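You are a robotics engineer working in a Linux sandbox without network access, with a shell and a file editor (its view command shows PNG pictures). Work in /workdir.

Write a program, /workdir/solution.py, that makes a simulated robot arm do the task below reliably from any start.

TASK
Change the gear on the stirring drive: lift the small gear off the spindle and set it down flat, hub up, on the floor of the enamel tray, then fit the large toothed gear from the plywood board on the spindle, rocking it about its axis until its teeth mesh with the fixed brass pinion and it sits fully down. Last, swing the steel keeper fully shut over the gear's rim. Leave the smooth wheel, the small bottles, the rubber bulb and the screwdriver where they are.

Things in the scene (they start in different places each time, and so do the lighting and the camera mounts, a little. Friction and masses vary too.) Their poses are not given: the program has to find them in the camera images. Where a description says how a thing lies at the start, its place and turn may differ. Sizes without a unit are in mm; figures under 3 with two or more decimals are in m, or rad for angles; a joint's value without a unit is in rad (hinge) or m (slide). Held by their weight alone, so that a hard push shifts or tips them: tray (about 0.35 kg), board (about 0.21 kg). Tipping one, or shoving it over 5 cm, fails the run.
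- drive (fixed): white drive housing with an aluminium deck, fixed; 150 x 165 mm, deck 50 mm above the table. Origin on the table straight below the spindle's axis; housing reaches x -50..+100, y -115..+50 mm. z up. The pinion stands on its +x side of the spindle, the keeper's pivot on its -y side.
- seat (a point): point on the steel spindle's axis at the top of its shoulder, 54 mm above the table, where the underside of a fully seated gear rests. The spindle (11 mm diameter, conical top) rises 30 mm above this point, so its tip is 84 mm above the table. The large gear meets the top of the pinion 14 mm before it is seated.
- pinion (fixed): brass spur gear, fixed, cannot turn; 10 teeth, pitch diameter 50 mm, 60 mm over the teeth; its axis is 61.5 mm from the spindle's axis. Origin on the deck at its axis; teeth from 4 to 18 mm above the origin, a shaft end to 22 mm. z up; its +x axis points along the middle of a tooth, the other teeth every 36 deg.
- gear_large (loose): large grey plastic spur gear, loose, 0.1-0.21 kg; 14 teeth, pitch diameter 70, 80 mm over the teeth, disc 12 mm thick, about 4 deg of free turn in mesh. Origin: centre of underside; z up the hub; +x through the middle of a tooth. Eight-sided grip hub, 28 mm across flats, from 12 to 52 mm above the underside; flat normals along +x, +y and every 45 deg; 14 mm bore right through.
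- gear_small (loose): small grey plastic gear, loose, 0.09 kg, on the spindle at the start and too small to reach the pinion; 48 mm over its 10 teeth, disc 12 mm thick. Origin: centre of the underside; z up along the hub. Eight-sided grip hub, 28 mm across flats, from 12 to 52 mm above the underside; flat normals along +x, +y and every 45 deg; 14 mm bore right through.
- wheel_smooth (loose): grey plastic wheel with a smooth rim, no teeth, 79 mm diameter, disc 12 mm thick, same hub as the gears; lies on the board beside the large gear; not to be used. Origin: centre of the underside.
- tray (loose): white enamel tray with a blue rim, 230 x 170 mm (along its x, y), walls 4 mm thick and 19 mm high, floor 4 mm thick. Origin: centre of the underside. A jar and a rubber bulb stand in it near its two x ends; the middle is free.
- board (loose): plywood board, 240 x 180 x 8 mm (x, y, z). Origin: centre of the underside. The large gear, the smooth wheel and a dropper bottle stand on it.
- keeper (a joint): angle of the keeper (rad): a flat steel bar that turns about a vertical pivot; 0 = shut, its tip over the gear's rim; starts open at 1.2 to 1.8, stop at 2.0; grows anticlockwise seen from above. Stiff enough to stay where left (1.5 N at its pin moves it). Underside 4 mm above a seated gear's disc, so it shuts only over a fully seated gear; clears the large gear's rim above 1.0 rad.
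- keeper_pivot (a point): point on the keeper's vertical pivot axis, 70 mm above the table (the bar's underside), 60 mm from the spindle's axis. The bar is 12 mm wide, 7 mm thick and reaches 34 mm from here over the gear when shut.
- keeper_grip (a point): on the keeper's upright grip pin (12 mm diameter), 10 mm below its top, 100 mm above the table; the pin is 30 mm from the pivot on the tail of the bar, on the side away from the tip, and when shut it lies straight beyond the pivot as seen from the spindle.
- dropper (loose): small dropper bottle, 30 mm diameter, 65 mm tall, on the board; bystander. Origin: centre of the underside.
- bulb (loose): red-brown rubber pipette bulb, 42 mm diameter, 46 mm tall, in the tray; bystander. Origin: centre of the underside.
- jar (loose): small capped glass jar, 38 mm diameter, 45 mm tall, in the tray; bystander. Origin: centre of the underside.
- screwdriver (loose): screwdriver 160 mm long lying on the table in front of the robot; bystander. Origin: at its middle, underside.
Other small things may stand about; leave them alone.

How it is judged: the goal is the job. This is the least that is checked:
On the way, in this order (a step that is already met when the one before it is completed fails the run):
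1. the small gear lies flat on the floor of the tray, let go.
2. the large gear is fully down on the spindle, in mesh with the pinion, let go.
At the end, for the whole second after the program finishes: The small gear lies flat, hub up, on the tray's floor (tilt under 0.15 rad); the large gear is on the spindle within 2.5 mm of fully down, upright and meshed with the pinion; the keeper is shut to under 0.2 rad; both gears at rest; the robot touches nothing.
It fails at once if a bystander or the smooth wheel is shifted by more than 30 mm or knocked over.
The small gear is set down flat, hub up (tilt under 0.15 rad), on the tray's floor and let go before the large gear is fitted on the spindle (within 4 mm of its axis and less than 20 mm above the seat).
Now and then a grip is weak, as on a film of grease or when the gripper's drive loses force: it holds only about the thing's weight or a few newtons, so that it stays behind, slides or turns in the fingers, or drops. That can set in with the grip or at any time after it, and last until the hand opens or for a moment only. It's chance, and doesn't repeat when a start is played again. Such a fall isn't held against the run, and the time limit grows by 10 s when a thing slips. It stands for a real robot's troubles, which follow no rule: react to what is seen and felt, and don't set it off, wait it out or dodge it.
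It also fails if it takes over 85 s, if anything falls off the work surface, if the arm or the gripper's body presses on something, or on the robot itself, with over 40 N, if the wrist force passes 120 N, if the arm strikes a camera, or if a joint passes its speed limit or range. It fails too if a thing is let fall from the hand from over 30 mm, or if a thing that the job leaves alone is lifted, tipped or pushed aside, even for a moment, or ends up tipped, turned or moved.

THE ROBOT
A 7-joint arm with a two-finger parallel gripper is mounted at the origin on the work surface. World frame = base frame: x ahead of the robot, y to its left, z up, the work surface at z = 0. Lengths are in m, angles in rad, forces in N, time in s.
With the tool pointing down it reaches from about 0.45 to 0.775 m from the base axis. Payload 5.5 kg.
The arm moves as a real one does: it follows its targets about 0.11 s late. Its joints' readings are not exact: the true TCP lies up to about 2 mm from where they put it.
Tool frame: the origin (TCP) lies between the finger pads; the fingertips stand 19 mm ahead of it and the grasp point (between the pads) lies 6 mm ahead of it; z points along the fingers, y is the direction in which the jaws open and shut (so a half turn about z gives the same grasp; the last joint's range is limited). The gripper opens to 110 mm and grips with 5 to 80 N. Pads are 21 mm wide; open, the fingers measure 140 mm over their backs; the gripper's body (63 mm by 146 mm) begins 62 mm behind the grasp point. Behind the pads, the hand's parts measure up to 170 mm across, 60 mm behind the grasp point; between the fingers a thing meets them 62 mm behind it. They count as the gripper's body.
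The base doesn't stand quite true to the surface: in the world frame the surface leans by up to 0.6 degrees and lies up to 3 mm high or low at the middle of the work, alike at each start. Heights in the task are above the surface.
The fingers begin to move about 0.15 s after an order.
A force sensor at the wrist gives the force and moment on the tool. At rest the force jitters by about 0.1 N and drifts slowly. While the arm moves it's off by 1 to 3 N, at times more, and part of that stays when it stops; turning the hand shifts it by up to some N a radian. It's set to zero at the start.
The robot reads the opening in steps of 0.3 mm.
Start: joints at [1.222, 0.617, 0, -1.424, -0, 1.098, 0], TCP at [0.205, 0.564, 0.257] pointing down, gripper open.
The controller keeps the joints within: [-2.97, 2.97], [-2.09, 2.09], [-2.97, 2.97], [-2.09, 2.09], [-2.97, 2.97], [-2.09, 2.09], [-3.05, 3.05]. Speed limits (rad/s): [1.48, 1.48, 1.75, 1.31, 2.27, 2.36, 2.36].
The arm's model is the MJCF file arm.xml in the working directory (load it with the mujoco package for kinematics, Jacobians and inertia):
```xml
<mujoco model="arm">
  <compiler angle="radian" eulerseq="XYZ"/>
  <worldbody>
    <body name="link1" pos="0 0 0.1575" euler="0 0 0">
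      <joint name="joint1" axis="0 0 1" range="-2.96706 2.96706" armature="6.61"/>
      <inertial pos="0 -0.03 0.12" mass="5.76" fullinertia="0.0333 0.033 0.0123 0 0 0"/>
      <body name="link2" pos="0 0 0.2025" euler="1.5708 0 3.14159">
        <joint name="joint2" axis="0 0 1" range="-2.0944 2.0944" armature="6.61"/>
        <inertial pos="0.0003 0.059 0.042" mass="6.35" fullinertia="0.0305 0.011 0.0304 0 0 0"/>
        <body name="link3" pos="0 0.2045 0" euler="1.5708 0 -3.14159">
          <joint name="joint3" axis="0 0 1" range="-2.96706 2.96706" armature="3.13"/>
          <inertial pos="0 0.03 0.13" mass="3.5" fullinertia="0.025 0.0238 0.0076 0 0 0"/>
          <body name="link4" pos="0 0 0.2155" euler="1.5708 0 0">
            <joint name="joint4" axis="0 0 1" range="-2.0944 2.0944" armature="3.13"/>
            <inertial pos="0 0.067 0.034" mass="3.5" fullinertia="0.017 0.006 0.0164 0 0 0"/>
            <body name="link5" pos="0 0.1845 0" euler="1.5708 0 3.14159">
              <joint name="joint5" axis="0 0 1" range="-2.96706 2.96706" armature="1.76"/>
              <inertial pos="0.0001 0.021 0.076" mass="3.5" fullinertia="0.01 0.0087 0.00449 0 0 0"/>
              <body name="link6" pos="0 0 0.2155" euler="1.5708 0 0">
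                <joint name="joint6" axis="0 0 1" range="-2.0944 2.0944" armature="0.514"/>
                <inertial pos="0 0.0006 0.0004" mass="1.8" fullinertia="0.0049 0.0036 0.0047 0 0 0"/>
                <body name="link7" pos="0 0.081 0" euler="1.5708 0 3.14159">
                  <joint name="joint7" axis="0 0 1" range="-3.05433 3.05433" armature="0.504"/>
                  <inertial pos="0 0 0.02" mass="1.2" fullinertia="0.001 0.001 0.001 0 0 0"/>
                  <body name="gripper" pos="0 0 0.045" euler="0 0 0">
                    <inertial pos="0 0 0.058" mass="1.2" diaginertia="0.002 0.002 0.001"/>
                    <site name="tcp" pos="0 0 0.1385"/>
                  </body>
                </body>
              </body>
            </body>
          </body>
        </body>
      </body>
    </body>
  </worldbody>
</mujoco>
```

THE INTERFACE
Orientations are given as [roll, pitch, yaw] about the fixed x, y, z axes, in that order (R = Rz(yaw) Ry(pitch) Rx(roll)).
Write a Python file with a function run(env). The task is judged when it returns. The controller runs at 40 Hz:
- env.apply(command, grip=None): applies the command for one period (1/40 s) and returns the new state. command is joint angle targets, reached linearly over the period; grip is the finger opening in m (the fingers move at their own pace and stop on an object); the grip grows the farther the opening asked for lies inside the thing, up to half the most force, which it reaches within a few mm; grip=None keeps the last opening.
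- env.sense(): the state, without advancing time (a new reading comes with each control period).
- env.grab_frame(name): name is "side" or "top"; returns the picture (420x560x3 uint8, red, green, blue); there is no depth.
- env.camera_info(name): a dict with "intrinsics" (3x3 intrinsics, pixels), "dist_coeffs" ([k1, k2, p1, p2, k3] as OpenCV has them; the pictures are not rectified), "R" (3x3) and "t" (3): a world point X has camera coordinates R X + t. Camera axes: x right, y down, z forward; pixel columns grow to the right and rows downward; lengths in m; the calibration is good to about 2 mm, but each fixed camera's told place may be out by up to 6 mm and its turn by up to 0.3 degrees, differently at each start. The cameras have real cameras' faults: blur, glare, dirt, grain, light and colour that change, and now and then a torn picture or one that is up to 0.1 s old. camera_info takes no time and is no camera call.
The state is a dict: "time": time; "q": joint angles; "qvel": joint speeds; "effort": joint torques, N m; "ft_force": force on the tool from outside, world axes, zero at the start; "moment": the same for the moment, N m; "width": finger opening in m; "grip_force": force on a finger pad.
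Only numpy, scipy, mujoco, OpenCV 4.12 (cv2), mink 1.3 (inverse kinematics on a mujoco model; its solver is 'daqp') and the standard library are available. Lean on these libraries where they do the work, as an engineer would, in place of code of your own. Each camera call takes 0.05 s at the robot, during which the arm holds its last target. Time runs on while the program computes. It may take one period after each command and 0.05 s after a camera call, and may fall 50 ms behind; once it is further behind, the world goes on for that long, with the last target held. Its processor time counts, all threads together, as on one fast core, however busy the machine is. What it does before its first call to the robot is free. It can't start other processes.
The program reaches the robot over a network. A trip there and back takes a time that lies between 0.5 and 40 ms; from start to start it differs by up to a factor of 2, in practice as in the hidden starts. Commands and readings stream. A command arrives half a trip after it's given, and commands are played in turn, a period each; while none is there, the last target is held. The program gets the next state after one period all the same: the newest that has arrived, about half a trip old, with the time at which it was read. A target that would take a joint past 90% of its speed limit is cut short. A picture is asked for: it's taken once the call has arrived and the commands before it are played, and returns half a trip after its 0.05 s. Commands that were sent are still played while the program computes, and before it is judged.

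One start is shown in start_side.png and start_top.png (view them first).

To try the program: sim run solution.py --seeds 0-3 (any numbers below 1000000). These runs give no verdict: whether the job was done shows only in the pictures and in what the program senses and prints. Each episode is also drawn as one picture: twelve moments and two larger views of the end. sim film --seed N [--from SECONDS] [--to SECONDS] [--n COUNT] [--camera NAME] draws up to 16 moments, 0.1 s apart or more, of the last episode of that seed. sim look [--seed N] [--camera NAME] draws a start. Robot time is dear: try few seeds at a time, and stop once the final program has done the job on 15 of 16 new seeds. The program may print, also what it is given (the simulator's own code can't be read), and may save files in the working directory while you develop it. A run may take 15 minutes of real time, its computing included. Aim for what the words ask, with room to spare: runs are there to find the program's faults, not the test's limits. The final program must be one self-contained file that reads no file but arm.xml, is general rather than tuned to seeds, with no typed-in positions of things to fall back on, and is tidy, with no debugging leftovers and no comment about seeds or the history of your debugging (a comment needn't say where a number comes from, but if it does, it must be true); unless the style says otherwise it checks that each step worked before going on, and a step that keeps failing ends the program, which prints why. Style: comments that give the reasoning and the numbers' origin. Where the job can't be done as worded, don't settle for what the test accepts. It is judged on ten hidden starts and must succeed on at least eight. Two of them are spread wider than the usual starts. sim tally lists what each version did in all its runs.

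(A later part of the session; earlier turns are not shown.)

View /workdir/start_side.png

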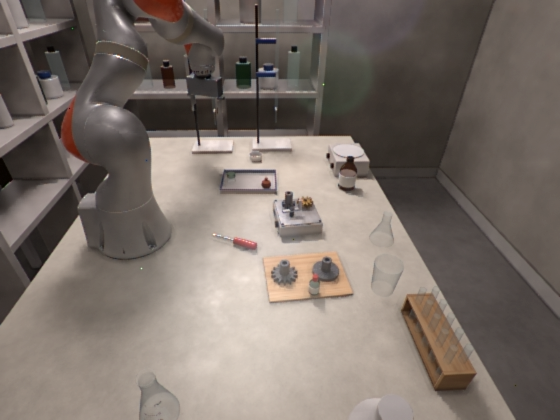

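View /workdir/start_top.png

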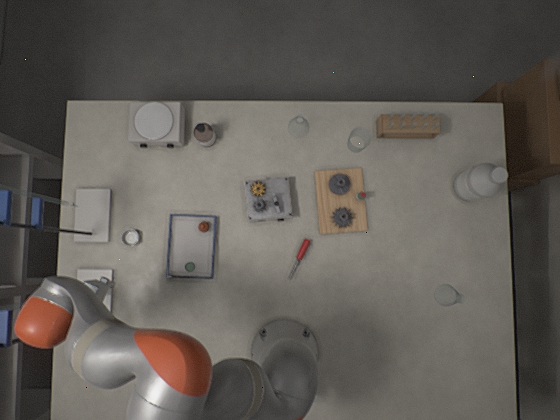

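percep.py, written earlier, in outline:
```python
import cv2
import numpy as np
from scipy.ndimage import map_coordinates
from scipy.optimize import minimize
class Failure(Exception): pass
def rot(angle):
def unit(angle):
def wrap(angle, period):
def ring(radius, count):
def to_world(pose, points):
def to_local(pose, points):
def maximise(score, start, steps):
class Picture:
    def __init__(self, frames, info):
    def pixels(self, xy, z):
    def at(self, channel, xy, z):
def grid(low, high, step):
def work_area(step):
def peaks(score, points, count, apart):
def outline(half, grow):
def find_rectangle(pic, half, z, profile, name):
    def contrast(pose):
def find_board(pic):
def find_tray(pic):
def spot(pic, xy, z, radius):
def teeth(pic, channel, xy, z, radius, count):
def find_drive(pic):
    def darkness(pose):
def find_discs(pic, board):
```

```bash
cd /workdir; sed -i 's/^SCREWS=.*/SCREWS=np.array([[-.04,.04],[.09,.04],[-.04,-.105],[.09,-.105]])/' percep.py
cat > rec.py <<'E'
import pickle,time,numpy as np
class Rec:
    def __init__(s,env): s.env=env; s.log=[]; s.frames=[]; s.notes=[]
    def apply(s,q,grip=None):
        st=s.env.apply(q,grip); s.log.append(dict(st,cmd=np.array(q),grip=grip)); return st
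    def sense(s): return s.env.sense()
    def grab_frame(s,n):
        f=s.env.grab_frame(n); s.frames.append((s.env.sense()['time'],n,f)); return f
    def camera_info(s,n): return s.env.camera_info(n)
    def save(s):
        info={n:s.env.camera_info(n) for n in('top','side')}
        name='data/run_%06d.pkl'%(abs(info['top']['t'][0])*1e7%1e6); print('log',name)
        pickle.dump(dict(log=s.log,frames=s.frames,info=info),open(name,'wb'))
E
cat > arm0.py <<'E'
import mujoco, mink, numpy as np
from percep import *
DT=.025
def down(jaw):
    y=np.array([np.cos(jaw),np.sin(jaw),0]); z=np.array([0,0,-1.]); return np.c_[np.cross(y,z),y,z]
class Arm:
    def __init__(s,env,model):
        s.env=env; s.m=model; s.d=mujoco.MjData(model); s.state=env.sense()
        s.cfg=mink.Configuration(model); s.cfg.update(s.state['q'])
        s.task=mink.FrameTask('tcp','site',1.0,0.3,lm_damping=1e-3)
        s.post=mink.PostureTask(model,[0,0,.02,0,0,0,0]); s.post.set_target(np.zeros(7))
        s.lim=[mink.ConfigurationLimit(model)]
        s.pos,R=s.fk(); s.jaw=np.arctan2(R[1,1],R[0,1]); s.grip=.11
    def fk(s):
        s.d.qpos[:]=s.state['q']; mujoco.mj_kinematics(s.m,s.d); return s.d.site_xpos[0].copy(),s.d.site_xmat[0].reshape(3,3).copy()
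    def step(s):
        s.task.set_target(mink.SE3.from_rotation_and_translation(mink.SO3.from_matrix(down(s.jaw)),s.pos))
        for _ in range(2): s.cfg.integrate_inplace(mink.solve_ik(s.cfg,[s.task,s.post],DT,'daqp',1e-8,limits=s.lim),DT)
        s.state=s.env.apply(s.cfg.q,s.grip)
    def wait(s,t):
        for _ in range(round(t/DT)): s.step()
    def move(s,p,jaw,T):
        p0,j0=s.pos.copy(),s.jaw; n=round(T/DT)
        for i in range(1,n+1):
            u=i/n; u=u**3*(10-15*u+6*u*u); s.pos=p0+(np.array(p)-p0)*u; s.jaw=j0+(jaw-j0)*u; s.step()
E
cat > exp1.py <<'E'
import sys; sys.path.insert(0,'/workdir')
from arm0 import *
from rec import Rec
M=mujoco.MjModel.from_xml_path('arm.xml')
def run(env):
    env=Rec(env); a=Arm(env,M); print(a.pos,a.jaw)
    p=Picture([env.grab_frame('top') for _ in range(6)],env.camera_info('top')); dr,ph=find_drive(p); print(dr)
    jaw=dr[2]+np.pi
    a.grip=.07
    a.move([*dr[:2],.16],jaw,2.2); a.move([*dr[:2],.088+.019],jaw,.8); a.wait(.4)
    def show(tag):
        P,_=a.fk(); s=a.state; print(tag,'%.2f'%s['time'],np.round((a.pos-[*dr[:2],0])*1e3,1),np.round((P-a.pos)*1e3,2),np.round(s['ft_force']-f0,1),np.round(s['moment']-m0,2),'%.1f %.1f %.1f'%(a.grip*1e3,s['width']*1e3,s['grip_force']))
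    f0=a.state['ft_force'].copy(); m0=a.state['moment'].copy(); print(f0,m0)
    for k in range(2):
        u=np.r_[unit(jaw),0]; print(u)
        for i in range(130):
            F=(a.state['ft_force']-f0)@u
            a.pos=a.pos+u*np.clip(F*.0006,-.01,.01)*DT
            if abs(F)<3: a.grip=max(a.grip-.02*DT,.02)
            a.step()
            if i%4==0: show('close')
        for sg in (1,-1):
            for i in range(120):
                a.pos=a.pos+u*sg*.004*DT; a.step()
                if i%3==0: show('probe')
                if (a.state['ft_force']-f0)@u*sg<-8: break
        a.move(a.pos+u*.002,jaw,.3)
        a.grip=.06; a.wait(.5)
        if k==0:
            jaw-=np.pi/2; a.move(a.pos,jaw,1.5); a.wait(.3); show('turned'); f0=a.state['ft_force'].copy()
    a.grip=.036; a.wait(.4); f0=a.state['ft_force'].copy()
    for i in range(200):
        a.pos[2]-=.01*DT; a.step()
        if a.pos[2]<.092 and i%2: show('down')
        if a.state['ft_force'][2]-f0[2]>5: break
    for i in range(12): a.step(); show('hold')
    a.move(a.pos+[0,0,.004],jaw,.3); a.grip=.01
    for i in range(20): a.step(); show('grip')
    for i in range(40):
        a.pos[2]+=.04*DT; a.step(); show('up')
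    a.wait(.4); show('end')
    env.save()
E
sim run exp1.py --seeds 0 --film
```

```text
seed 0: ran (24.85 s, 0.2 s of it while the program computed)
  peaks (forces smoothed over 0.04 s; joint_speed as a share of its limit): {'wrist_N': 29.38, 'joint_speed': 0.88}
  printed:
    [0.20505785 0.56387641 0.25651328] 2.7927824248506252
    drive [0.87 0.25 0.15 0.2 ] [ 0.61006782 -0.06350319 -0.58349134]
    [ 0.50644424 -0.02667025 -0.2564182 ] [-0.0007087  -0.00740147  0.01425468]
    [-0.83454422  0.55094097  0.        ]
    close 3.97 [  0.   0. 107.] [-0.   -0.01 -0.  ] [ 0.  -0.1  0. ] [ 0.01 -0.01 -0.01] 69.5 70.0 0.0
    close 4.07 [  0.  -0. 107.] [ 0.01  0.01 -0.  ] [ 0.  -0.   0.3] [ 0.01 -0.01 -0.01] 67.5 70.0 0.0
    close 4.17 [  0.  -0. 107.] [-0.01  0.   -0.  ] [-0.1 -0.1  0.1] [-0.   -0.01 -0.01] 65.5 69.2 0.0
    close 4.27 [  0.  -0. 107.] [-0.  0.  0.] [ 0.  -0.   0.1] [-0.  0. -0.] 63.5 67.3 0.0
    close 4.37 [  0.  -0. 107.] [-0.    0.01 -0.01] [ 0.1 -0.   0.1] [-0.01 -0.   -0.  ] 61.5 65.5 0.0
    close 4.47 [  0.  -0. 107.] [-0.    0.01  0.  ] [-0. -0. -0.] [-0.   -0.01  0.  ] 59.5 63.4 0.0
    close 4.57 [  0.  -0. 107.] [0.01 0.   0.01] [ 0.1 -0.1  0.1] [ 0.01 -0.01 -0.01] 57.5 61.2 0.0
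    close 4.67 [  0.  -0. 107.] [0.01 0.01 0.01] [ 0.  -0.2  0. ] [ 0.01 -0.01 -0.01] 55.5 59.4 0.0
    close 4.77 [  0.  -0. 107.] [-0.01  0.01 -0.01] [-0.  -0.1 -0. ] [ 0.01 -0.   -0.01] 53.5 57.3 0.0
    close 4.87 [  0.  -0. 107.] [-0.    0.01  0.01] [-0.  -0.1  0.2] [ 0.01 -0.   -0.01] 51.5 55.4 0.0
    close 4.97 [  0.  -0. 107.] [ 0.   -0.02  0.01] [ 0.1 -0.1  0.2] [-0.    0.01 -0.02] 49.5 53.3 0.0
    close 5.07 [  0.  -0. 107.] [0.   0.01 0.01] [ 0.  -0.1  0.1] [-0.   -0.01 -0.02] 47.5 51.5 0.0
    close 5.17 [  0.  -0. 107.] [-0.01 -0.01 -0.01] [-0.1 -0.3  0.1] [ 0.   -0.01  0.  ] 45.5 49.4 0.0
    close 5.27 [  0.  -0. 107.] [-0.01 -0.    0.  ] [ 0.1 -0.1  0.2] [-0.   -0.01 -0.02] 43.5 47.3 0.0
    close 5.37 [  0.  -0. 107.] [-0.01  0.   -0.01] [ 0.2 -0.1  0.2] [-0.   -0.01 -0.01] 41.5 45.4 0.0
    close 5.47 [  0.  -0. 107.] [-0.    0.02  0.  ] [ 0.  -0.   0.1] [ 0.01  0.   -0.01] 39.5 43.3 0.0
    close 5.57 [ 1.00e-01 -0.00e+00  1.07e+02] [-0.01  0.    0.  ] [ 0.  -0.2  0.2] [ 0.01 -0.   -0.02] 37.5 41.4 0.0
    close 5.67 [ 1.00e-01 -0.00e+00  1.07e+02] [-0.    0.02 -0.  ] [ 0.  -0.1  0.3] [ 0.01 -0.   -0.01] 35.5 39.3 0.0
    close 5.77 [ 1.00e-01 -0.00e+00  1.07e+02] [-0.01  0.02 -0.  ] [ 0.1 -0.1  0. ] [-0.   -0.01 -0.02] 33.5 37.5 0.0
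    close 5.87 [ 1.00e-01 -0.00e+00  1.07e+02] [-0.01  0.03 -0.  ] [ 0.  -0.1  0.3] [ 0.   -0.02 -0.01] 31.5 35.4 0.0
    close 5.97 [ 1.00e-01 -0.00e+00  1.07e+02] [-0.    0.01 -0.  ] [-0.2 -0.   0.4] [ 0.04  0.03 -0.01] 29.5 33.3 0.1
    close 6.07 [ 1.00e-01 -0.00e+00  1.07e+02] [-0.03  0.   -0.  ] [-1.8  1.5  2.7] [ 0.34  0.4  -0.02] 27.5 31.4 1.2
    close 6.17 [-2.00e-01  1.00e-01  1.07e+02] [-0.06  0.2   0.04] [-7.8  5.8  9. ] [ 1.22  1.6  -0.02] 27.0 29.6 4.8
    close 6.27 [ -0.8   0.5 107. ] [0.06 0.26 0.07] [-8.3  6.2 10.8] [ 1.37  1.8  -0.02] 27.0 27.7 28.3
    close 6.37 [ -1.2   0.8 107. ] [0.24 0.07 0.1 ] [-3.5  3.3  6.1] [ 0.73  0.74 -0.03] 27.0 27.7 33.1
    close 6.47 [ -1.3   0.9 107. ] [0.23 0.03 0.11] [-0.6  1.4  3.5] [ 0.28  0.1  -0.01] 26.0 27.7 33.0
    close 6.57 [ -1.4   0.9 107. ] [0.17 0.03 0.11] [0.3 0.4 2.5] [ 0.12 -0.09  0.  ] 24.0 27.7 33.0
    close 6.67 [ -1.4   0.9 107. ] [0.13 0.03 0.11] [0.7 0.4 2.4] [ 0.09 -0.14 -0.01] 22.0 27.7 40.0
    close 6.77 [ -1.4   0.9 107. ] [0.11 0.05 0.11] [0.6 0.4 2.6] [ 0.09 -0.13 -0.01] 20.0 27.7 40.0
    close 6.87 [ -1.3   0.9 107. ] [0.1  0.04 0.1 ] [0.4 0.5 2.7] [ 0.1  -0.09 -0.01] 20.0 27.7 40.0
    close 6.97 [ -1.3   0.9 107. ] [0.11 0.03 0.11] [0.2 0.5 2.7] [ 0.11 -0.08 -0.01] 20.0 27.7 40.0
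    close 7.07 [ -1.3   0.9 107. ] [0.13 0.04 0.12] [0.4 0.5 2.8] [ 0.11 -0.08 -0.01] 20.0 27.7 40.0
    close 7.17 [ -1.3   0.9 107. ] [0.11 0.06 0.11] [0.4 0.6 2.8] [ 0.09 -0.08 -0.02] 20.0 27.7 40.0
    probe 7.22 [ -1.4   0.9 107. ] [ 0.19 -0.02  0.1 ] [0.3 0.5 2.7] [ 0.1  -0.08 -0.02] 20.0 27.7 40.0
    probe 7.29 [ -1.7   1.1 107. ] [ 0.4  -0.15  0.11] [0.7 0.2 2.3] [ 0.   -0.18 -0.01] 20.0 27.7 40.0
    probe 7.37 [ -1.9   1.3 107. ] [ 0.48 -0.24  0.12] [ 0.8 -0.3  2.3] [-0.08 -0.18 -0.  ] 20.0 27.7 40.0
    probe 7.44 [ -2.2   1.4 107. ] [ 0.48 -0.25  0.1 ] [ 0.6 -0.3  2.2] [-0.12 -0.17 -0.  ] 20.0 27.7 40.0
    probe 7.52 [ -2.4   1.6 107. ] [ 0.48 -0.27  0.09] [ 0.9 -0.5  2.3] [-0.12 -0.17 -0.01] 20.0 27.7 40.0
    probe 7.59 [ -2.7   1.8 107. ] [ 0.49 -0.29  0.12] [ 0.8 -0.4  2.3] [-0.1  -0.17 -0.01] 20.0 27.7 40.0
    probe 7.67 [ -2.9   1.9 107. ] [ 0.51 -0.28  0.12] [ 0.8 -0.3  2.2] [-0.11 -0.18 -0.01] 20.0 27.7 40.0
    probe 7.74 [ -3.2   2.1 107. ] [ 0.49 -0.29  0.11] [ 0.8 -0.3  2.4] [-0.1  -0.17 -0.01] 20.0 27.7 40.0
    probe 7.82 [ -3.4   2.3 107. ] [ 0.49 -0.27  0.1 ] [ 0.9 -0.1  2.4] [-0.11 -0.17 -0.01] 20.0 27.7 40.0
    probe 7.89 [ -3.7   2.4 107. ] [ 0.49 -0.27  0.11] [ 1.1 -0.3  2.6] [-0.12 -0.17  0.01] 20.0 27.7 40.0
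    probe 7.97 [ -3.9   2.6 107. ] [ 0.5  -0.26  0.12] [ 0.8 -0.4  2.4] [-0.12 -0.17 -0.  ] 20.0 27.7 40.0
    probe 8.04 [ -4.2   2.8 107. ] [ 0.5  -0.28  0.12] [ 0.8 -0.3  2.4] [-0.12 -0.18 -0.  ] 20.0 27.7 40.0
    probe 8.12 [ -4.4   2.9 107. ] [ 0.54 -0.31  0.11] [ 2.4 -1.2  1.1] [-0.32 -0.54 -0.  ] 20.0 27.7 40.0
    probe 8.19 [ -4.7   3.1 107. ] [ 0.67 -0.41  0.12] [ 4.6 -2.6 -0.6] [-0.61 -1.    0.01] 20.0 27.7 40.0
    probe 8.27 [ -4.9   3.3 107. ] [ 0.81 -0.52  0.13] [ 6.5 -3.9 -1.9] [-0.89 -1.44  0.01] 20.0 27.7 40.0
    probe 8.32 [ -4.9   3.3 107. ] [ 0.75 -0.47  0.16] [ 7.8 -4.8 -2.4] [-1.07 -1.73  0.02] 20.0 27.7 40.0
    probe 8.39 [ -4.7   3.1 107. ] [ 0.48 -0.29  0.2 ] [ 8.1 -5.1 -2.5] [-1.09 -1.81  0.03] 20.0 27.7 40.0
    probe 8.47 [ -4.4   2.9 107. ] [ 0.26 -0.22  0.18] [ 6.1 -4.  -0.9] [-0.88 -1.39  0.02] 20.0 27.7 40.0
    probe 8.54 [ -4.2   2.8 107. ] [ 0.11 -0.08  0.17] [ 4.5 -2.9  0.4] [-0.65 -0.97  0.01] 20.0 27.7 40.0
    probe 8.62 [ -3.9   2.6 107. ] [-0.04  0.04  0.13] [ 2.8 -1.9  0.2] [-0.36 -0.62  0.  ] 20.0 27.7 40.0
    probe 8.69 [ -3.7   2.4 107. ] [-0.17  0.15  0.11] [ 0.7 -0.2  2.7] [-0.05 -0.18 -0.01] 20.0 27.7 40.0
    probe 8.77 [ -3.4   2.3 107. ] [-0.27  0.25  0.11] [-0.4  0.7  3.9] [ 0.14  0.14 -0.02] 20.0 27.7 40.0
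    probe 8.84 [ -3.2   2.1 107. ] [-0.31  0.29  0.11] [-0.7  0.6  3.9] [ 0.1   0.17 -0.02] 20.0 27.7 40.0
    probe 8.92 [ -2.9   1.9 107. ] [-0.31  0.27  0.12] [-0.8  0.5  4. ] [ 0.12  0.15 -0.02] 20.0 27.7 40.0
    probe 8.99 [ -2.7   1.8 107. ] [-0.32  0.27  0.1 ] [-0.8  0.3  4.2] [ 0.1   0.16 -0.01] 20.0 27.7 40.0
    probe 9.07 [ -2.4   1.6 107. ] [-0.32  0.27  0.11] [-0.9  0.3  3.8] [ 0.09  0.16 -0.02] 20.0 27.7 40.0
    probe 9.14 [ -2.2   1.4 107. ] [-0.33  0.27  0.11] [-0.7  0.5  3.9] [ 0.11  0.16 -0.02] 20.0 27.7 40.0
    probe 9.22 [ -1.9   1.3 107. ] [-0.3   0.28  0.11] [-0.9  0.2  3.8] [ 0.09  0.16 -0.02] 20.0 27.7 40.0
    probe 9.29 [ -1.7   1.1 107. ] [-0.32  0.29  0.1 ] [-0.6  0.4  3.7] [ 0.1   0.14 -0.02] 20.0 27.7 40.0
    probe 9.37 [ -1.4   0.9 107. ] [-0.31  0.28  0.11] [-0.6  0.5  3.7] [ 0.1   0.15 -0.01] 20.0 27.7 40.0
    probe 9.44 [ -1.2   0.8 107. ] [-0.32  0.27  0.1 ] [-0.9  0.6  3.9] [ 0.1   0.15 -0.03] 20.0 27.7 40.0
    probe 9.52 [ -0.9   0.6 107. ] [-0.32  0.27  0.1 ] [-0.8  0.4  3.5] [ 0.11  0.16 -0.02] 20.0 27.7 40.0
    probe 9.59 [ -0.7   0.4 107. ] [-0.42  0.34  0.09] [-3.   2.2  5.9] [ 0.48  0.71 -0.03] 20.0 27.7 40.0
    probe 9.67 [ -0.4   0.3 107. ] [-0.56  0.46  0.09] [-5.6  3.5  8. ] [ 0.79  1.22 -0.03] 20.0 27.7 40.0
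    turned 12.32 [ -1.9   1.3 107. ] [-0.    0.01  0.  ] [ 1.5 -3.6  0.1] [-0.13 -0.06  0.02] 60.0 59.9 0.0
    [0.55094097 0.83454422 0.        ]
    close 12.34 [ -1.9   1.3 107. ] [ 0.01 -0.01  0.01] [ 0.  -0.1  0. ] [-0.12 -0.06  0.03] 59.5 59.9 0.0
    close 12.44 [ -1.9   1.3 107. ] [-0.01 -0.   -0.01] [-0.1  0.1  0.1] [-0.11 -0.07  0.02] 57.5 59.9 0.0
    close 12.54 [ -1.9   1.3 107. ] [-0.   -0.01  0.  ] [-0.  -0.1  0.1] [-0.12 -0.04  0.02] 55.5 59.1 0.0
    close 12.64 [ -1.9   1.3 107. ] [0.01 0.01 0.01] [ 0.  -0.   0.2] [-0.11 -0.05  0.02] 53.5 57.3 0.0
    close 12.74 [ -1.9   1.3 107. ] [0.   0.01 0.  ] [ 0.  -0.   0.2] [-0.12 -0.06  0.02] 51.5 55.4 0.0
    close 12.84 [ -1.9   1.3 107. ] [-0.    0.01 -0.01] [ 0.  -0.   0.2] [-0.11 -0.06  0.03] 49.5 53.3 0.0
    close 12.94 [ -1.9   1.3 107. ] [-0.01  0.01 -0.  ] [-0.   0.   0.1] [-0.12 -0.05  0.02] 47.5 51.5 0.0
    close 13.04 [ -1.9   1.3 107. ] [-0.01 -0.01 -0.01] [-0.   0.   0.2] [-0.12 -0.05  0.02] 45.5 49.4 0.0
    close 13.14 [ -1.9   1.3 107. ] [-0.   -0.    0.01] [ 0.1 -0.   0.2] [-0.12 -0.06  0.02] 43.5 47.3 0.0
    close 13.24 [ -1.9   1.3 107. ] [ 0.01 -0.01  0.  ] [-0.  -0.   0.1] [-0.12 -0.06  0.02] 41.5 45.4 0.0
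    close 13.34 [ -1.9   1.3 107. ] [ 0.   -0.    0.01] [-0.   0.1  0.1] [-0.11 -0.05  0.03] 39.5 43.3 0.0
    close 13.44 [ -1.9   1.3 107. ] [ 0.01 -0.    0.01] [-0.1  0.   0.1] [-0.12 -0.05  0.02] 37.5 41.4 0.0
    close 13.54 [ -1.9   1.3 107. ] [ 0.  0. -0.] [-0.1 -0.1  0.1] [-0.12 -0.05  0.02] 35.5 39.3 0.0
    close 13.64 [ -1.9   1.3 107. ] [-0.    0.01  0.  ] [-0.2 -0.2  0. ] [-0.14 -0.02  0.03] 33.5 37.5 0.1
    close 13.74 [ -1.9   1.3 107. ] [-0.01 -0.01 -0.  ] [-0.1 -0.2  0.1] [-0.15 -0.02  0.03] 31.5 35.4 0.1
    close 13.84 [ -2.    1.2 107. ] [-0.03 -0.02  0.01] [-2.3 -1.7  2.4] [-0.47  0.39  0.01] 29.5 33.3 1.3
    close 13.94 [ -2.1   1.  107. ] [-0.13 -0.14  0.05] [-7.1 -5.5  7.9] [-1.32  1.35  0.02] 29.0 31.4 4.2
    close 14.04 [ -2.5   0.5 107. ] [-0.14 -0.14  0.1 ] [-9.2 -7.5 10.5] [-1.78  1.86  0.01] 29.0 29.6 5.9
    close 14.14 [ -2.8  -0.  107. ] [-0.03 -0.01  0.1 ] [-6.3 -4.6  7.3] [-1.14  1.28  0.02] 29.0 29.0 3.8
    close 14.24 [ -3.   -0.3 107. ] [0.01 0.05 0.07] [-3.4 -2.1  3.8] [-0.59  0.63  0.01] 29.0 29.0 1.9
    close 14.34 [ -3.1  -0.5 107. ] [0.01 0.06 0.03] [-1.8 -0.9  1.7] [-0.33  0.3   0.02] 28.0 29.0 0.9
    close 14.44 [ -3.1  -0.5 107. ] [-0.02  0.03 -0.  ] [-1.1 -0.4  0.9] [-0.23  0.18  0.01] 26.0 29.0 0.5
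    close 14.54 [ -3.2  -0.6 107. ] [-0.08 -0.03  0.  ] [-2.8 -2.   2.6] [-0.52  0.51  0.02] 24.5 28.0 21.2
    close 14.64 [ -3.3  -0.8 107. ] [-0.03  0.03  0.01] [-1.9 -0.8  1.8] [-0.26  0.31  0.03] 23.0 27.7 40.0
    close 14.74 [ -3.3  -0.8 107. ] [-0.    0.05  0.03] [-1.3 -0.   1.3] [-0.1   0.17  0.02] 21.0 27.7 39.9
    close 14.84 [ -3.3  -0.8 107. ] [-0.02  0.04  0.02] [-1.   0.2  1.1] [-0.05  0.11  0.02] 20.0 27.7 39.9
    close 14.94 [ -3.3  -0.9 107. ] [-0.02  0.04  0.02] [-0.9  0.2  1. ] [-0.03  0.08  0.04] 20.0 27.7 39.9
    close 15.04 [ -3.3  -0.9 107. ] [-0.02  0.02  0.01] [-0.8  0.3  0.9] [-0.03  0.06  0.03] 20.0 27.7 39.9
    close 15.14 [ -3.3  -0.9 107. ] [-0.02  0.04  0.01] [-0.7  0.4  0.8] [-0.02  0.04  0.03] 20.0 27.7 39.9
    close 15.24 [ -3.3  -0.9 107. ] [-0.01  0.04  0.02] [-0.5  0.4  0.9] [-0.02  0.05  0.02] 20.0 27.7 39.9
    close 15.34 [ -3.3  -0.9 107. ] [-0.02  0.03  0.01] [-0.7  0.4  0.8] [-0.02  0.05  0.03] 20.0 27.7 39.9
    close 15.44 [ -3.4  -0.9 107. ] [-0.02  0.05  0.01] [-0.7  0.3  0.9] [-0.03  0.04  0.03] 20.0 27.7 39.9
    close 15.54 [ -3.4  -0.9 107. ] [0.   0.02 0.02] [-0.6  0.3  0.9] [-0.03  0.04  0.02] 20.0 27.7 39.9
    probe 15.59 [ -3.3  -0.8 107. ] [-0.07 -0.05  0.01] [-0.7  0.3  1. ] [-0.03  0.04  0.02] 20.0 27.7 39.9
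    probe 15.67 [ -3.1  -0.5 107. ] [-0.21 -0.2   0.01] [-1.1 -0.2  1.2] [-0.15  0.16  0.02] 20.0 27.7 40.0
    probe 15.74 [ -3.   -0.3 107. ] [-0.33 -0.38  0.  ] [-2.3 -1.4  2.3] [-0.42  0.45  0.02] 20.0 27.7 40.0
    probe 15.82 [ -2.8  -0.  107. ] [-0.43 -0.52 -0.  ] [-4.  -3.1  3.5] [-0.79  0.77  0.03] 20.0 27.7 40.0
    probe 15.89 [ -2.6   0.2 107. ] [-0.53 -0.68  0.  ] [-5.5 -4.9  4.6] [-1.2   1.14  0.03] 20.0 27.7 40.0
    probe 15.97 [ -2.6   0.3 107. ] [-0.54 -0.68 -0.01] [-7.2 -6.7  5.8] [-1.62  1.47  0.03] 20.0 27.7 40.0
    probe 16.04 [ -2.7   0.  107. ] [-0.35 -0.42 -0.  ] [-7.5 -7.   6.1] [-1.67  1.55  0.04] 20.0 27.7 40.0
    probe 16.12 [ -2.9  -0.2 107. ] [-0.21 -0.3   0.  ] [-6.1 -5.8  5.2] [-1.42  1.26  0.02] 20.0 27.7 40.0
    probe 16.19 [ -3.1  -0.5 107. ] [-0.1  -0.09  0.  ] [-4.4 -3.9  3.9] [-1.02  0.91  0.03] 20.0 27.7 40.0
    probe 16.27 [ -3.2  -0.7 107. ] [0.01 0.06 0.01] [-3.1 -2.3  2.9] [-0.6   0.6   0.02] 20.0 27.7 40.0
    probe 16.34 [ -3.4  -1.  107. ] [0.11 0.24 0.01] [-1.6 -0.5  1.7] [-0.21  0.26  0.01] 20.0 27.7 40.0
    probe 16.42 [ -3.6  -1.2 107. ] [0.19 0.35 0.01] [-0.5  0.1  0.8] [-0.03 -0.    0.03] 20.0 27.7 39.9
    probe 16.49 [ -3.7  -1.5 107. ] [0.24 0.36 0.01] [0.1 0.3 0.4] [-0.05 -0.1   0.02] 20.0 27.7 39.9
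    probe 16.57 [ -3.9  -1.7 107. ] [0.26 0.36 0.01] [0.1 0.4 0.5] [-0.05 -0.09  0.02] 20.0 27.7 39.9
    probe 16.64 [ -4.1  -2.  107. ] [0.26 0.38 0.01] [0.1 0.4 0.6] [-0.04 -0.11  0.02] 20.0 27.7 39.9
    probe 16.72 [ -4.2  -2.2 107. ] [0.27 0.37 0.02] [0.  0.7 0.6] [-0.04 -0.1   0.03] 20.0 27.7 39.9
    probe 16.79 [ -4.4  -2.5 107. ] [0.27 0.38 0.02] [0.1 0.3 0.4] [-0.05 -0.11  0.01] 20.0 27.7 39.9
    probe 16.87 [ -4.6  -2.7 107. ] [0.28 0.38 0.03] [0.3 0.3 0.7] [-0.04 -0.12  0.03] 20.0 27.7 39.9
    probe 16.94 [ -4.7  -3.  107. ] [0.27 0.39 0.02] [0.1 0.2 0.7] [-0.04 -0.1   0.03] 20.0 27.7 39.9
    probe 17.02 [ -4.9  -3.2 107. ] [0.27 0.37 0.02] [0.2 0.3 0.9] [-0.05 -0.11  0.02] 20.0 27.7 39.9
    probe 17.09 [ -5.1  -3.5 107. ] [0.27 0.4  0.03] [0.3 0.3 1.3] [-0.02 -0.12  0.04] 20.0 27.7 39.9
    probe 17.17 [ -5.2  -3.7 107. ] [0.32 0.46 0.04] [1.1 2.3 0.5] [ 0.39 -0.32  0.02] 20.0 27.7 39.9
    probe 17.24 [ -5.4  -4.  107. ] [0.37 0.61 0.04] [1.9 4.  0.1] [ 0.8  -0.5   0.01] 20.0 27.7 39.9
    probe 17.32 [ -5.6  -4.2 107. ] [0.44 0.75 0.06] [ 2.8  5.8 -0.6] [ 1.23 -0.71  0.01] 20.0 27.7 39.9
    probe 17.39 [ -5.7  -4.5 107. ] [0.52 0.91 0.06] [ 4.2  7.6 -1.2] [ 1.64 -0.98  0.01] 20.0 27.7 39.9
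    down 20.09 [-4.6 -2.8 92. ] [-0.   -0.01  1.07] [ 0.4 -0.  -0.1] [-0.12 -0.05  0.02] 36.0 35.9 0.0
    down 20.14 [-4.6 -2.8 91.5] [ 0.   -0.01  1.07] [ 0.1 -0.3  0.1] [-0.11 -0.05  0.03] 36.0 35.9 0.0
    down 20.19 [-4.6 -2.8 91. ] [ 0.   -0.01  1.08] [0.2 0.  0.4] [-0.12 -0.06  0.02] 36.0 35.9 0.0
    down 20.24 [-4.6 -2.8 90.5] [ 0.01 -0.    1.09] [-0.1 -0.1  0.1] [-0.12 -0.05  0.03] 36.0 35.9 0.0
    down 20.29 [-4.6 -2.8 90. ] [-0.01 -0.    1.06] [ 0.1 -0.   0.1] [-0.13 -0.05  0.03] 36.0 35.9 0.0
    down 20.34 [-4.6 -2.8 89.5] [ 0.01 -0.    1.08] [ 0.2 -0.2  0. ] [-0.11 -0.05  0.03] 36.0 35.9 0.0
    down 20.39 [-4.6 -2.8 89. ] [ 0.01 -0.    1.08] [ 0.2 -0.   0.2] [-0.12 -0.06  0.02] 36.0 35.9 0.0
    down 20.44 [-4.6 -2.8 88.5] [-0.01  0.01  1.06] [0.3 0.1 0.1] [-0.13 -0.05  0.02] 36.0 35.9 0.0
    down 20.49 [-4.6 -2.8 88. ] [0.01 0.   1.09] [-0.  -0.1 -0.1] [-0.12 -0.06  0.04] 36.0 35.9 0.0
    down 20.54 [-4.6 -2.8 87.5] [ 0.01 -0.    1.08] [ 0.3 -0.1  0.2] [-0.12 -0.06  0.02] 36.0 35.9 0.0
    down 20.59 [-4.6 -2.8 87. ] [-0.01 -0.    1.06] [ 0.6 -0.1 -0.1] [-0.11 -0.06  0.02] 36.0 35.9 0.0
    down 20.64 [-4.6 -2.8 86.5] [0.   0.01 1.08] [ 0.4 -0.3 -0.1] [-0.12 -0.05  0.02] 36.0 35.9 0.0
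    down 20.69 [-4.6 -2.8 86. ] [ 0.02 -0.02  1.09] [ 0.6  0.  -0.1] [-0.11 -0.06  0.02] 36.0 35.9 0.0
    down 20.74 [-4.6 -2.8 85.5] [-0.   -0.    1.07] [-0.1 -0.  -0.4] [-0.11 -0.05  0.03] 36.0 35.9 0.0
    down 20.79 [-4.6 -2.8 85. ] [-0.   -0.01  1.07] [ 0.1 -0.2  0. ] [-0.11 -0.06  0.03] 36.0 35.9 0.0
    down 20.84 [-4.6 -2.8 84.5] [-0.01  0.    1.07] [ 0.2 -0.1  0.2] [-0.11 -0.06  0.03] 36.0 35.9 0.0
    down 20.89 [-4.6 -2.8 84. ] [0.   0.   1.07] [ 0.2 -0.3 -0. ] [-0.12 -0.05  0.02] 36.0 35.9 0.0
    down 20.94 [-4.6 -2.8 83.5] [-0.   -0.01  1.07] [-0.2 -0.3 -0. ] [-0.13 -0.06  0.02] 36.0 35.9 0.0
    down 20.99 [-4.6 -2.8 83. ] [-0.   -0.01  1.07] [ 0.  -0.2  0.1] [-0.12 -0.05  0.02] 36.0 35.9 0.0
    down 21.04 [-4.6 -2.8 82.5] [0.01 0.   1.1 ] [-1.3  0.3 10.1] [-0.13  0.26  0.02] 36.0 35.9 5.3
    hold 21.07 [-4.6 -2.8 82.5] [ 0.06 -0.03  0.99] [-4.   0.5 18.1] [-0.13  0.88 -0.01] 36.0 35.9 9.1
    hold 21.09 [-4.6 -2.8 82.5] [ 0.1  -0.01  0.92] [-3.9  0.6 22.9] [-0.13  0.96  0.01] 36.0 35.9 11.4
    hold 21.12 [-4.6 -2.8 82.5] [ 0.19 -0.03  0.88] [-4.5  0.9 25.2] [-0.13  1.04  0.01] 36.0 35.9 12.6
    hold 21.14 [-4.6 -2.8 82.5] [ 0.25 -0.03  0.86] [-5.1  1.  26.7] [-0.12  1.12  0.02] 36.0 35.9 13.3
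    hold 21.17 [-4.6 -2.8 82.5] [ 0.3  -0.03  0.86] [-5.4  0.9 27.5] [-0.12  1.21  0.01] 36.0 35.9 13.7
    hold 21.19 [-4.6 -2.8 82.5] [ 0.32 -0.01  0.85] [-5.7  0.9 28.2] [-0.11  1.3  -0.  ] 36.0 35.9 14.0
    hold 21.22 [-4.6 -2.8 82.5] [ 0.31 -0.03  0.83] [-5.9  0.9 28.5] [-0.12  1.33  0.01] 36.0 35.9 14.2
    hold 21.24 [-4.6 -2.8 82.5] [ 0.32 -0.04  0.86] [-6.2  0.9 28.6] [-0.1   1.36  0.01] 36.0 35.9 14.2
    hold 21.27 [-4.6 -2.8 82.5] [ 0.33 -0.02  0.85] [-6.2  1.1 28.7] [-0.12  1.38  0.01] 36.0 35.9 14.3
    hold 21.29 [-4.6 -2.8 82.5] [ 0.33 -0.02  0.85] [-6.1  1.  28.6] [-0.11  1.38  0.  ] 36.0 35.9 14.3
    hold 21.32 [-4.6 -2.8 82.5] [ 0.32 -0.02  0.83] [-6.3  1.1 28.5] [-0.11  1.38  0.  ] 36.0 35.9 14.3
    hold 21.34 [-4.6 -2.8 82.5] [ 0.32 -0.02  0.84] [-6.2  0.9 28.7] [-0.11  1.38  0.  ] 36.0 35.9 14.3
    grip 21.67 [-4.6 -2.8 86.5] [ 0.02 -0.01 -0.73] [0.2 0.3 0.1] [-0.11 -0.06  0.03] 10.0 35.9 0.0
    grip 21.69 [-4.6 -2.8 86.5] [ 0.04 -0.02 -0.45] [-0.   0.1  0.3] [-0.11 -0.06  0.02] 10.0 35.9 0.0
    grip 21.72 [-4.6 -2.8 86.5] [ 0.04 -0.01 -0.27] [0.3 0.1 0.2] [-0.12 -0.05  0.03] 10.0 35.9 0.0
    grip 21.74 [-4.6 -2.8 86.5] [ 0.03  0.   -0.16] [0.1 0.1 0.1] [-0.13 -0.06  0.03] 10.0 35.9 0.0
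    grip 21.77 [-4.6 -2.8 86.5] [ 0.02 -0.01 -0.11] [0.3 0.3 0.1] [-0.11 -0.06  0.03] 10.0 35.9 0.0
    grip 21.79 [-4.6 -2.8 86.5] [ 0.03 -0.01 -0.05] [ 0.2  0.3 -0. ] [-0.11 -0.07  0.02] 10.0 35.9 0.0
    grip 21.82 [-4.6 -2.8 86.5] [ 0.02 -0.01 -0.04] [ 0.3  0.2 -0. ] [-0.12 -0.07  0.02] 10.0 34.3 0.0
    grip 21.84 [-4.6 -2.8 86.5] [ 0.02 -0.01 -0.01] [0.3 0.2 0. ] [-0.12 -0.06  0.02] 10.0 29.0 0.0
    grip 21.87 [-4.6 -2.8 86.5] [ 0.03 -0.    0.01] [0.3 0.3 0. ] [-0.08 -0.06  0.03] 10.0 27.7 39.9
    grip 21.89 [-4.6 -2.8 86.5] [ 0.01  0.01 -0.  ] [ 0.2  0.2 -0.3] [-0.11 -0.08  0.02] 10.0 27.7 39.9
    grip 21.92 [-4.6 -2.8 86.5] [ 0.01 -0.    0.  ] [ 0.3  0.2 -0. ] [-0.1  -0.09  0.02] 10.0 27.7 39.9
    grip 21.94 [-4.6 -2.8 86.5] [-0.   -0.01 -0.01] [ 0.4  0.2 -0.2] [-0.11 -0.09  0.02] 10.0 27.7 39.9
    grip 21.97 [-4.6 -2.8 86.5] [0.02 0.01 0.01] [ 0.4  0.2 -0.1] [-0.11 -0.09  0.02] 10.0 27.7 39.9
    grip 21.99 [-4.6 -2.8 86.5] [0.02 0.01 0.  ] [ 0.5  0.1 -0.2] [-0.1  -0.1   0.02] 10.0 27.7 39.9
    grip 22.02 [-4.6 -2.8 86.5] [ 0.01  0.01 -0.01] [ 0.4  0.2 -0.2] [-0.1  -0.09  0.02] 10.0 27.7 39.9
    grip 22.04 [-4.6 -2.8 86.5] [ 0.01 -0.   -0.  ] [ 0.4  0.2 -0.2] [-0.12 -0.1   0.03] 10.0 27.7 39.9
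    grip 22.07 [-4.6 -2.8 86.5] [0.01 0.   0.01] [ 0.5  0.2 -0.1] [-0.11 -0.08  0.03] 10.0 27.7 39.9
    grip 22.09 [-4.6 -2.8 86.5] [ 0.01  0.01 -0.01] [ 0.4  0.2 -0.1] [-0.1  -0.09  0.03] 10.0 27.7 39.9
    grip 22.12 [-4.6 -2.8 86.5] [ 0.01 -0.   -0.  ] [ 0.5  0.1 -0.2] [-0.13 -0.09  0.03] 10.0 27.7 39.9
    grip 22.14 [-4.6 -2.8 86.5] [0.02 0.04 0.01] [ 0.5  0.2 -0.1] [-0.11 -0.1   0.03] 10.0 27.7 39.9
    up 22.17 [-4.6 -2.8 87.5] [ 0.02  0.01 -0.99] [ 0.3  0.1 -0.1] [-0.09 -0.09  0.03] 10.0 27.7 39.9
    up 22.19 [-4.6 -2.8 88.5] [ 0.01  0.   -1.95] [ 0.4  0.2 -1.6] [-0.12 -0.08  0.01] 10.0 27.7 39.9
    up 22.22 [-4.6 -2.8 89.5] [-0.04  0.01 -2.77] [ 0.2  0.  -1.9] [-0.11 -0.05  0.01] 10.0 27.7 39.9
    up 22.24 [-4.6 -2.8 90.5] [-0.09  0.01 -3.36] [-0.2  0.1 -1.5] [-0.1  -0.04  0.03] 10.0 27.7 39.9
    up 22.27 [-4.6 -2.8 91.5] [-0.11  0.02 -3.75] [ 0.1  0.2 -1.1] [-0.12 -0.05  0.02] 10.0 27.7 39.9
    up 22.29 [-4.6 -2.8 92.5] [-0.09  0.01 -3.97] [ 0.   0.2 -1.4] [-0.12 -0.07  0.03] 10.0 27.7 39.9
    up 22.32 [-4.6 -2.8 93.5] [-0.1   0.01 -4.13] [ 0.4  0.6 -0.8] [-0.11 -0.06  0.03] 10.0 27.7 39.9
    up 22.34 [-4.6 -2.8 94.5] [-0.07  0.   -4.21] [ 0.2  0.3 -1.2] [-0.13 -0.07  0.03] 10.0 27.7 39.9
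    up 22.37 [-4.6 -2.8 95.5] [-0.06  0.01 -4.25] [ 0.1  0.8 -1.1] [-0.11 -0.06  0.02] 10.0 27.7 39.9
    up 22.39 [-4.6 -2.8 96.5] [-0.06 -0.01 -4.3 ] [-0.1  0.5 -1.2] [-0.11 -0.05  0.02] 10.0 27.7 39.9
    up 22.42 [-4.6 -2.8 97.5] [-0.05 -0.   -4.3 ] [-0.1  0.1 -1.2] [-0.12 -0.06  0.02] 10.0 27.7 39.9
    up 22.44 [-4.6 -2.8 98.5] [-0.02  0.01 -4.3 ] [-0.1  0.4 -1.1] [-0.12 -0.06  0.03] 10.0 27.7 39.9
    up 22.47 [-4.6 -2.8 99.5] [-0.04 -0.   -4.31] [-0.3  0.3 -1. ] [-0.12 -0.07  0.03] 10.0 27.7 39.9
    up 22.49 [ -4.6  -2.8 100.5] [-0.03 -0.   -4.32] [-0.4 -0.  -1. ] [-0.11 -0.05  0.  ] 10.0 27.7 39.9
    up 22.52 [ -4.6  -2.8 101.5] [-0.03 -0.   -4.32] [ 0.1  0.7 -0.8] [-0.11 -0.06  0.03] 10.0 27.7 39.9
    up 22.54 [ -4.6  -2.8 102.5] [-0.04  0.   -4.32] [ 0.1  0.2 -1.2] [-0.13 -0.06  0.03] 10.0 27.7 39.9
    up 22.57 [ -4.6  -2.8 103.5] [-0.02  0.   -4.32] [-0.1  0.  -0.6] [-0.12 -0.06  0.03] 10.0 27.7 39.9
    up 22.59 [ -4.6  -2.8 104.5] [-0.03 -0.   -4.33] [-0.4  0.  -0.5] [-0.12 -0.05  0.03] 10.0 27.7 39.9
    up 22.62 [ -4.6  -2.8 105.5] [-0.01  0.01 -4.31] [-0.7 -0.2 -0.6] [-0.11 -0.05  0.02] 10.0 27.7 39.9
    up 22.64 [ -4.6  -2.8 106.5] [-0.03  0.01 -4.33] [-0.5 -0.2 -0.9] [-0.13 -0.06  0.01] 10.0 27.7 39.9
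    up 22.67 [ -4.6  -2.8 107.5] [-0.03  0.   -4.32] [ 0.1 -0.1 -0.9] [-0.12 -0.05  0.02] 10.0 27.7 39.9
    up 22.69 [ -4.6  -2.8 108.5] [-0.03  0.01 -4.33] [-0.  -0.2 -0.5] [-0.11 -0.06  0.01] 10.0 27.7 39.9
    up 22.72 [ -4.6  -2.8 109.5] [-0.01 -0.01 -4.31] [ 0.2 -0.1 -0.9] [-0.12 -0.06  0.02] 10.0 27.7 39.9
    up 22.74 [ -4.6  -2.8 110.5] [-0.03 -0.01 -4.32] [-0.   0.  -0.4] [-0.11 -0.05  0.03] 10.0 27.7 39.9
    up 22.77 [ -4.6  -2.8 111.5] [-0.03 -0.01 -4.33] [-0.  -0.2 -0.5] [-0.11 -0.05  0.02] 10.0 27.7 39.9
    up 22.79 [ -4.6  -2.8 112.5] [-0.04  0.   -4.33] [ 0.3  0.  -1.2] [-0.11 -0.06  0.02] 10.0 27.7 39.9
    up 22.82 [ -4.6  -2.8 113.5] [-0.02  0.02 -4.33] [ 0.5  0.6 -1.2] [-0.11 -0.06  0.03] 10.0 27.7 39.9
    up 22.84 [ -4.6  -2.8 114.5] [-0.03  0.   -4.32] [ 0.7  0.4 -1.2] [-0.12 -0.05  0.02] 10.0 27.7 39.9
    up 22.87 [ -4.6  -2.8 115.5] [-0.01  0.   -4.31] [ 0.7  0.8 -1.1] [-0.11 -0.06  0.02] 10.0 27.7 39.9
    up 22.89 [ -4.6  -2.8 116.5] [-0.02  0.01 -4.32] [ 0.5  0.8 -1. ] [-0.12 -0.05  0.03] 10.0 27.7 39.9
    up 22.92 [ -4.6  -2.8 117.5] [-0.02  0.   -4.32] [-0.   0.2 -0.4] [-0.12 -0.05  0.03] 10.0 27.7 39.9
    up 22.94 [ -4.6  -2.8 118.5] [-0.04 -0.02 -4.34] [-0.3  0.5 -0.7] [-0.12 -0.06  0.02] 10.0 27.7 39.9
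    up 22.97 [ -4.6  -2.8 119.5] [-0.03 -0.02 -4.33] [-0.6 -0.1 -1.2] [-0.13 -0.06  0.03] 10.0 27.7 39.9
    up 22.99 [ -4.6  -2.8 120.5] [-0.01 -0.   -4.31] [-0.6  0.3 -1.2] [-0.13 -0.05  0.02] 10.0 27.7 39.9
    up 23.02 [ -4.6  -2.8 121.5] [-0.04  0.   -4.34] [-0.5  0.4 -0.8] [-0.12 -0.06  0.04] 10.0 27.7 39.9
    up 23.04 [ -4.6  -2.8 122.5] [-0.02 -0.   -4.32] [-0.2 -0.3 -0.7] [-0.13 -0.06  0.03] 10.0 27.7 39.9
    up 23.07 [ -4.6  -2.8 123.5] [-0.04 -0.01 -4.33] [-0.5 -0.1 -0.2] [-0.12 -0.06  0.03] 10.0 27.7 39.9
    up 23.09 [ -4.6  -2.8 124.5] [-0.02  0.   -4.32] [-0.2 -0.  -0.9] [-0.11 -0.06  0.03] 10.0 27.7 39.9
    up 23.12 [ -4.6  -2.8 125.5] [-0.01  0.01 -4.32] [-0.1  0.3 -0.9] [-0.11 -0.05  0.03] 10.0 27.7 39.9
    up 23.14 [ -4.6  -2.8 126.5] [-0.03 -0.01 -4.33] [-0.1  0.3 -0.8] [-0.12 -0.06  0.03] 10.0 27.7 39.9
    end 23.54 [ -4.6  -2.8 126.5] [-0.02  0.01 -0.03] [ 0.   0.2 -0.8] [-0.11 -0.05  0.02] 10.0 27.7 39.9
    log data/run_030648.pkl
seed 0 drawn, picture: /workdir/pics/film_21_0.png
1 run
```

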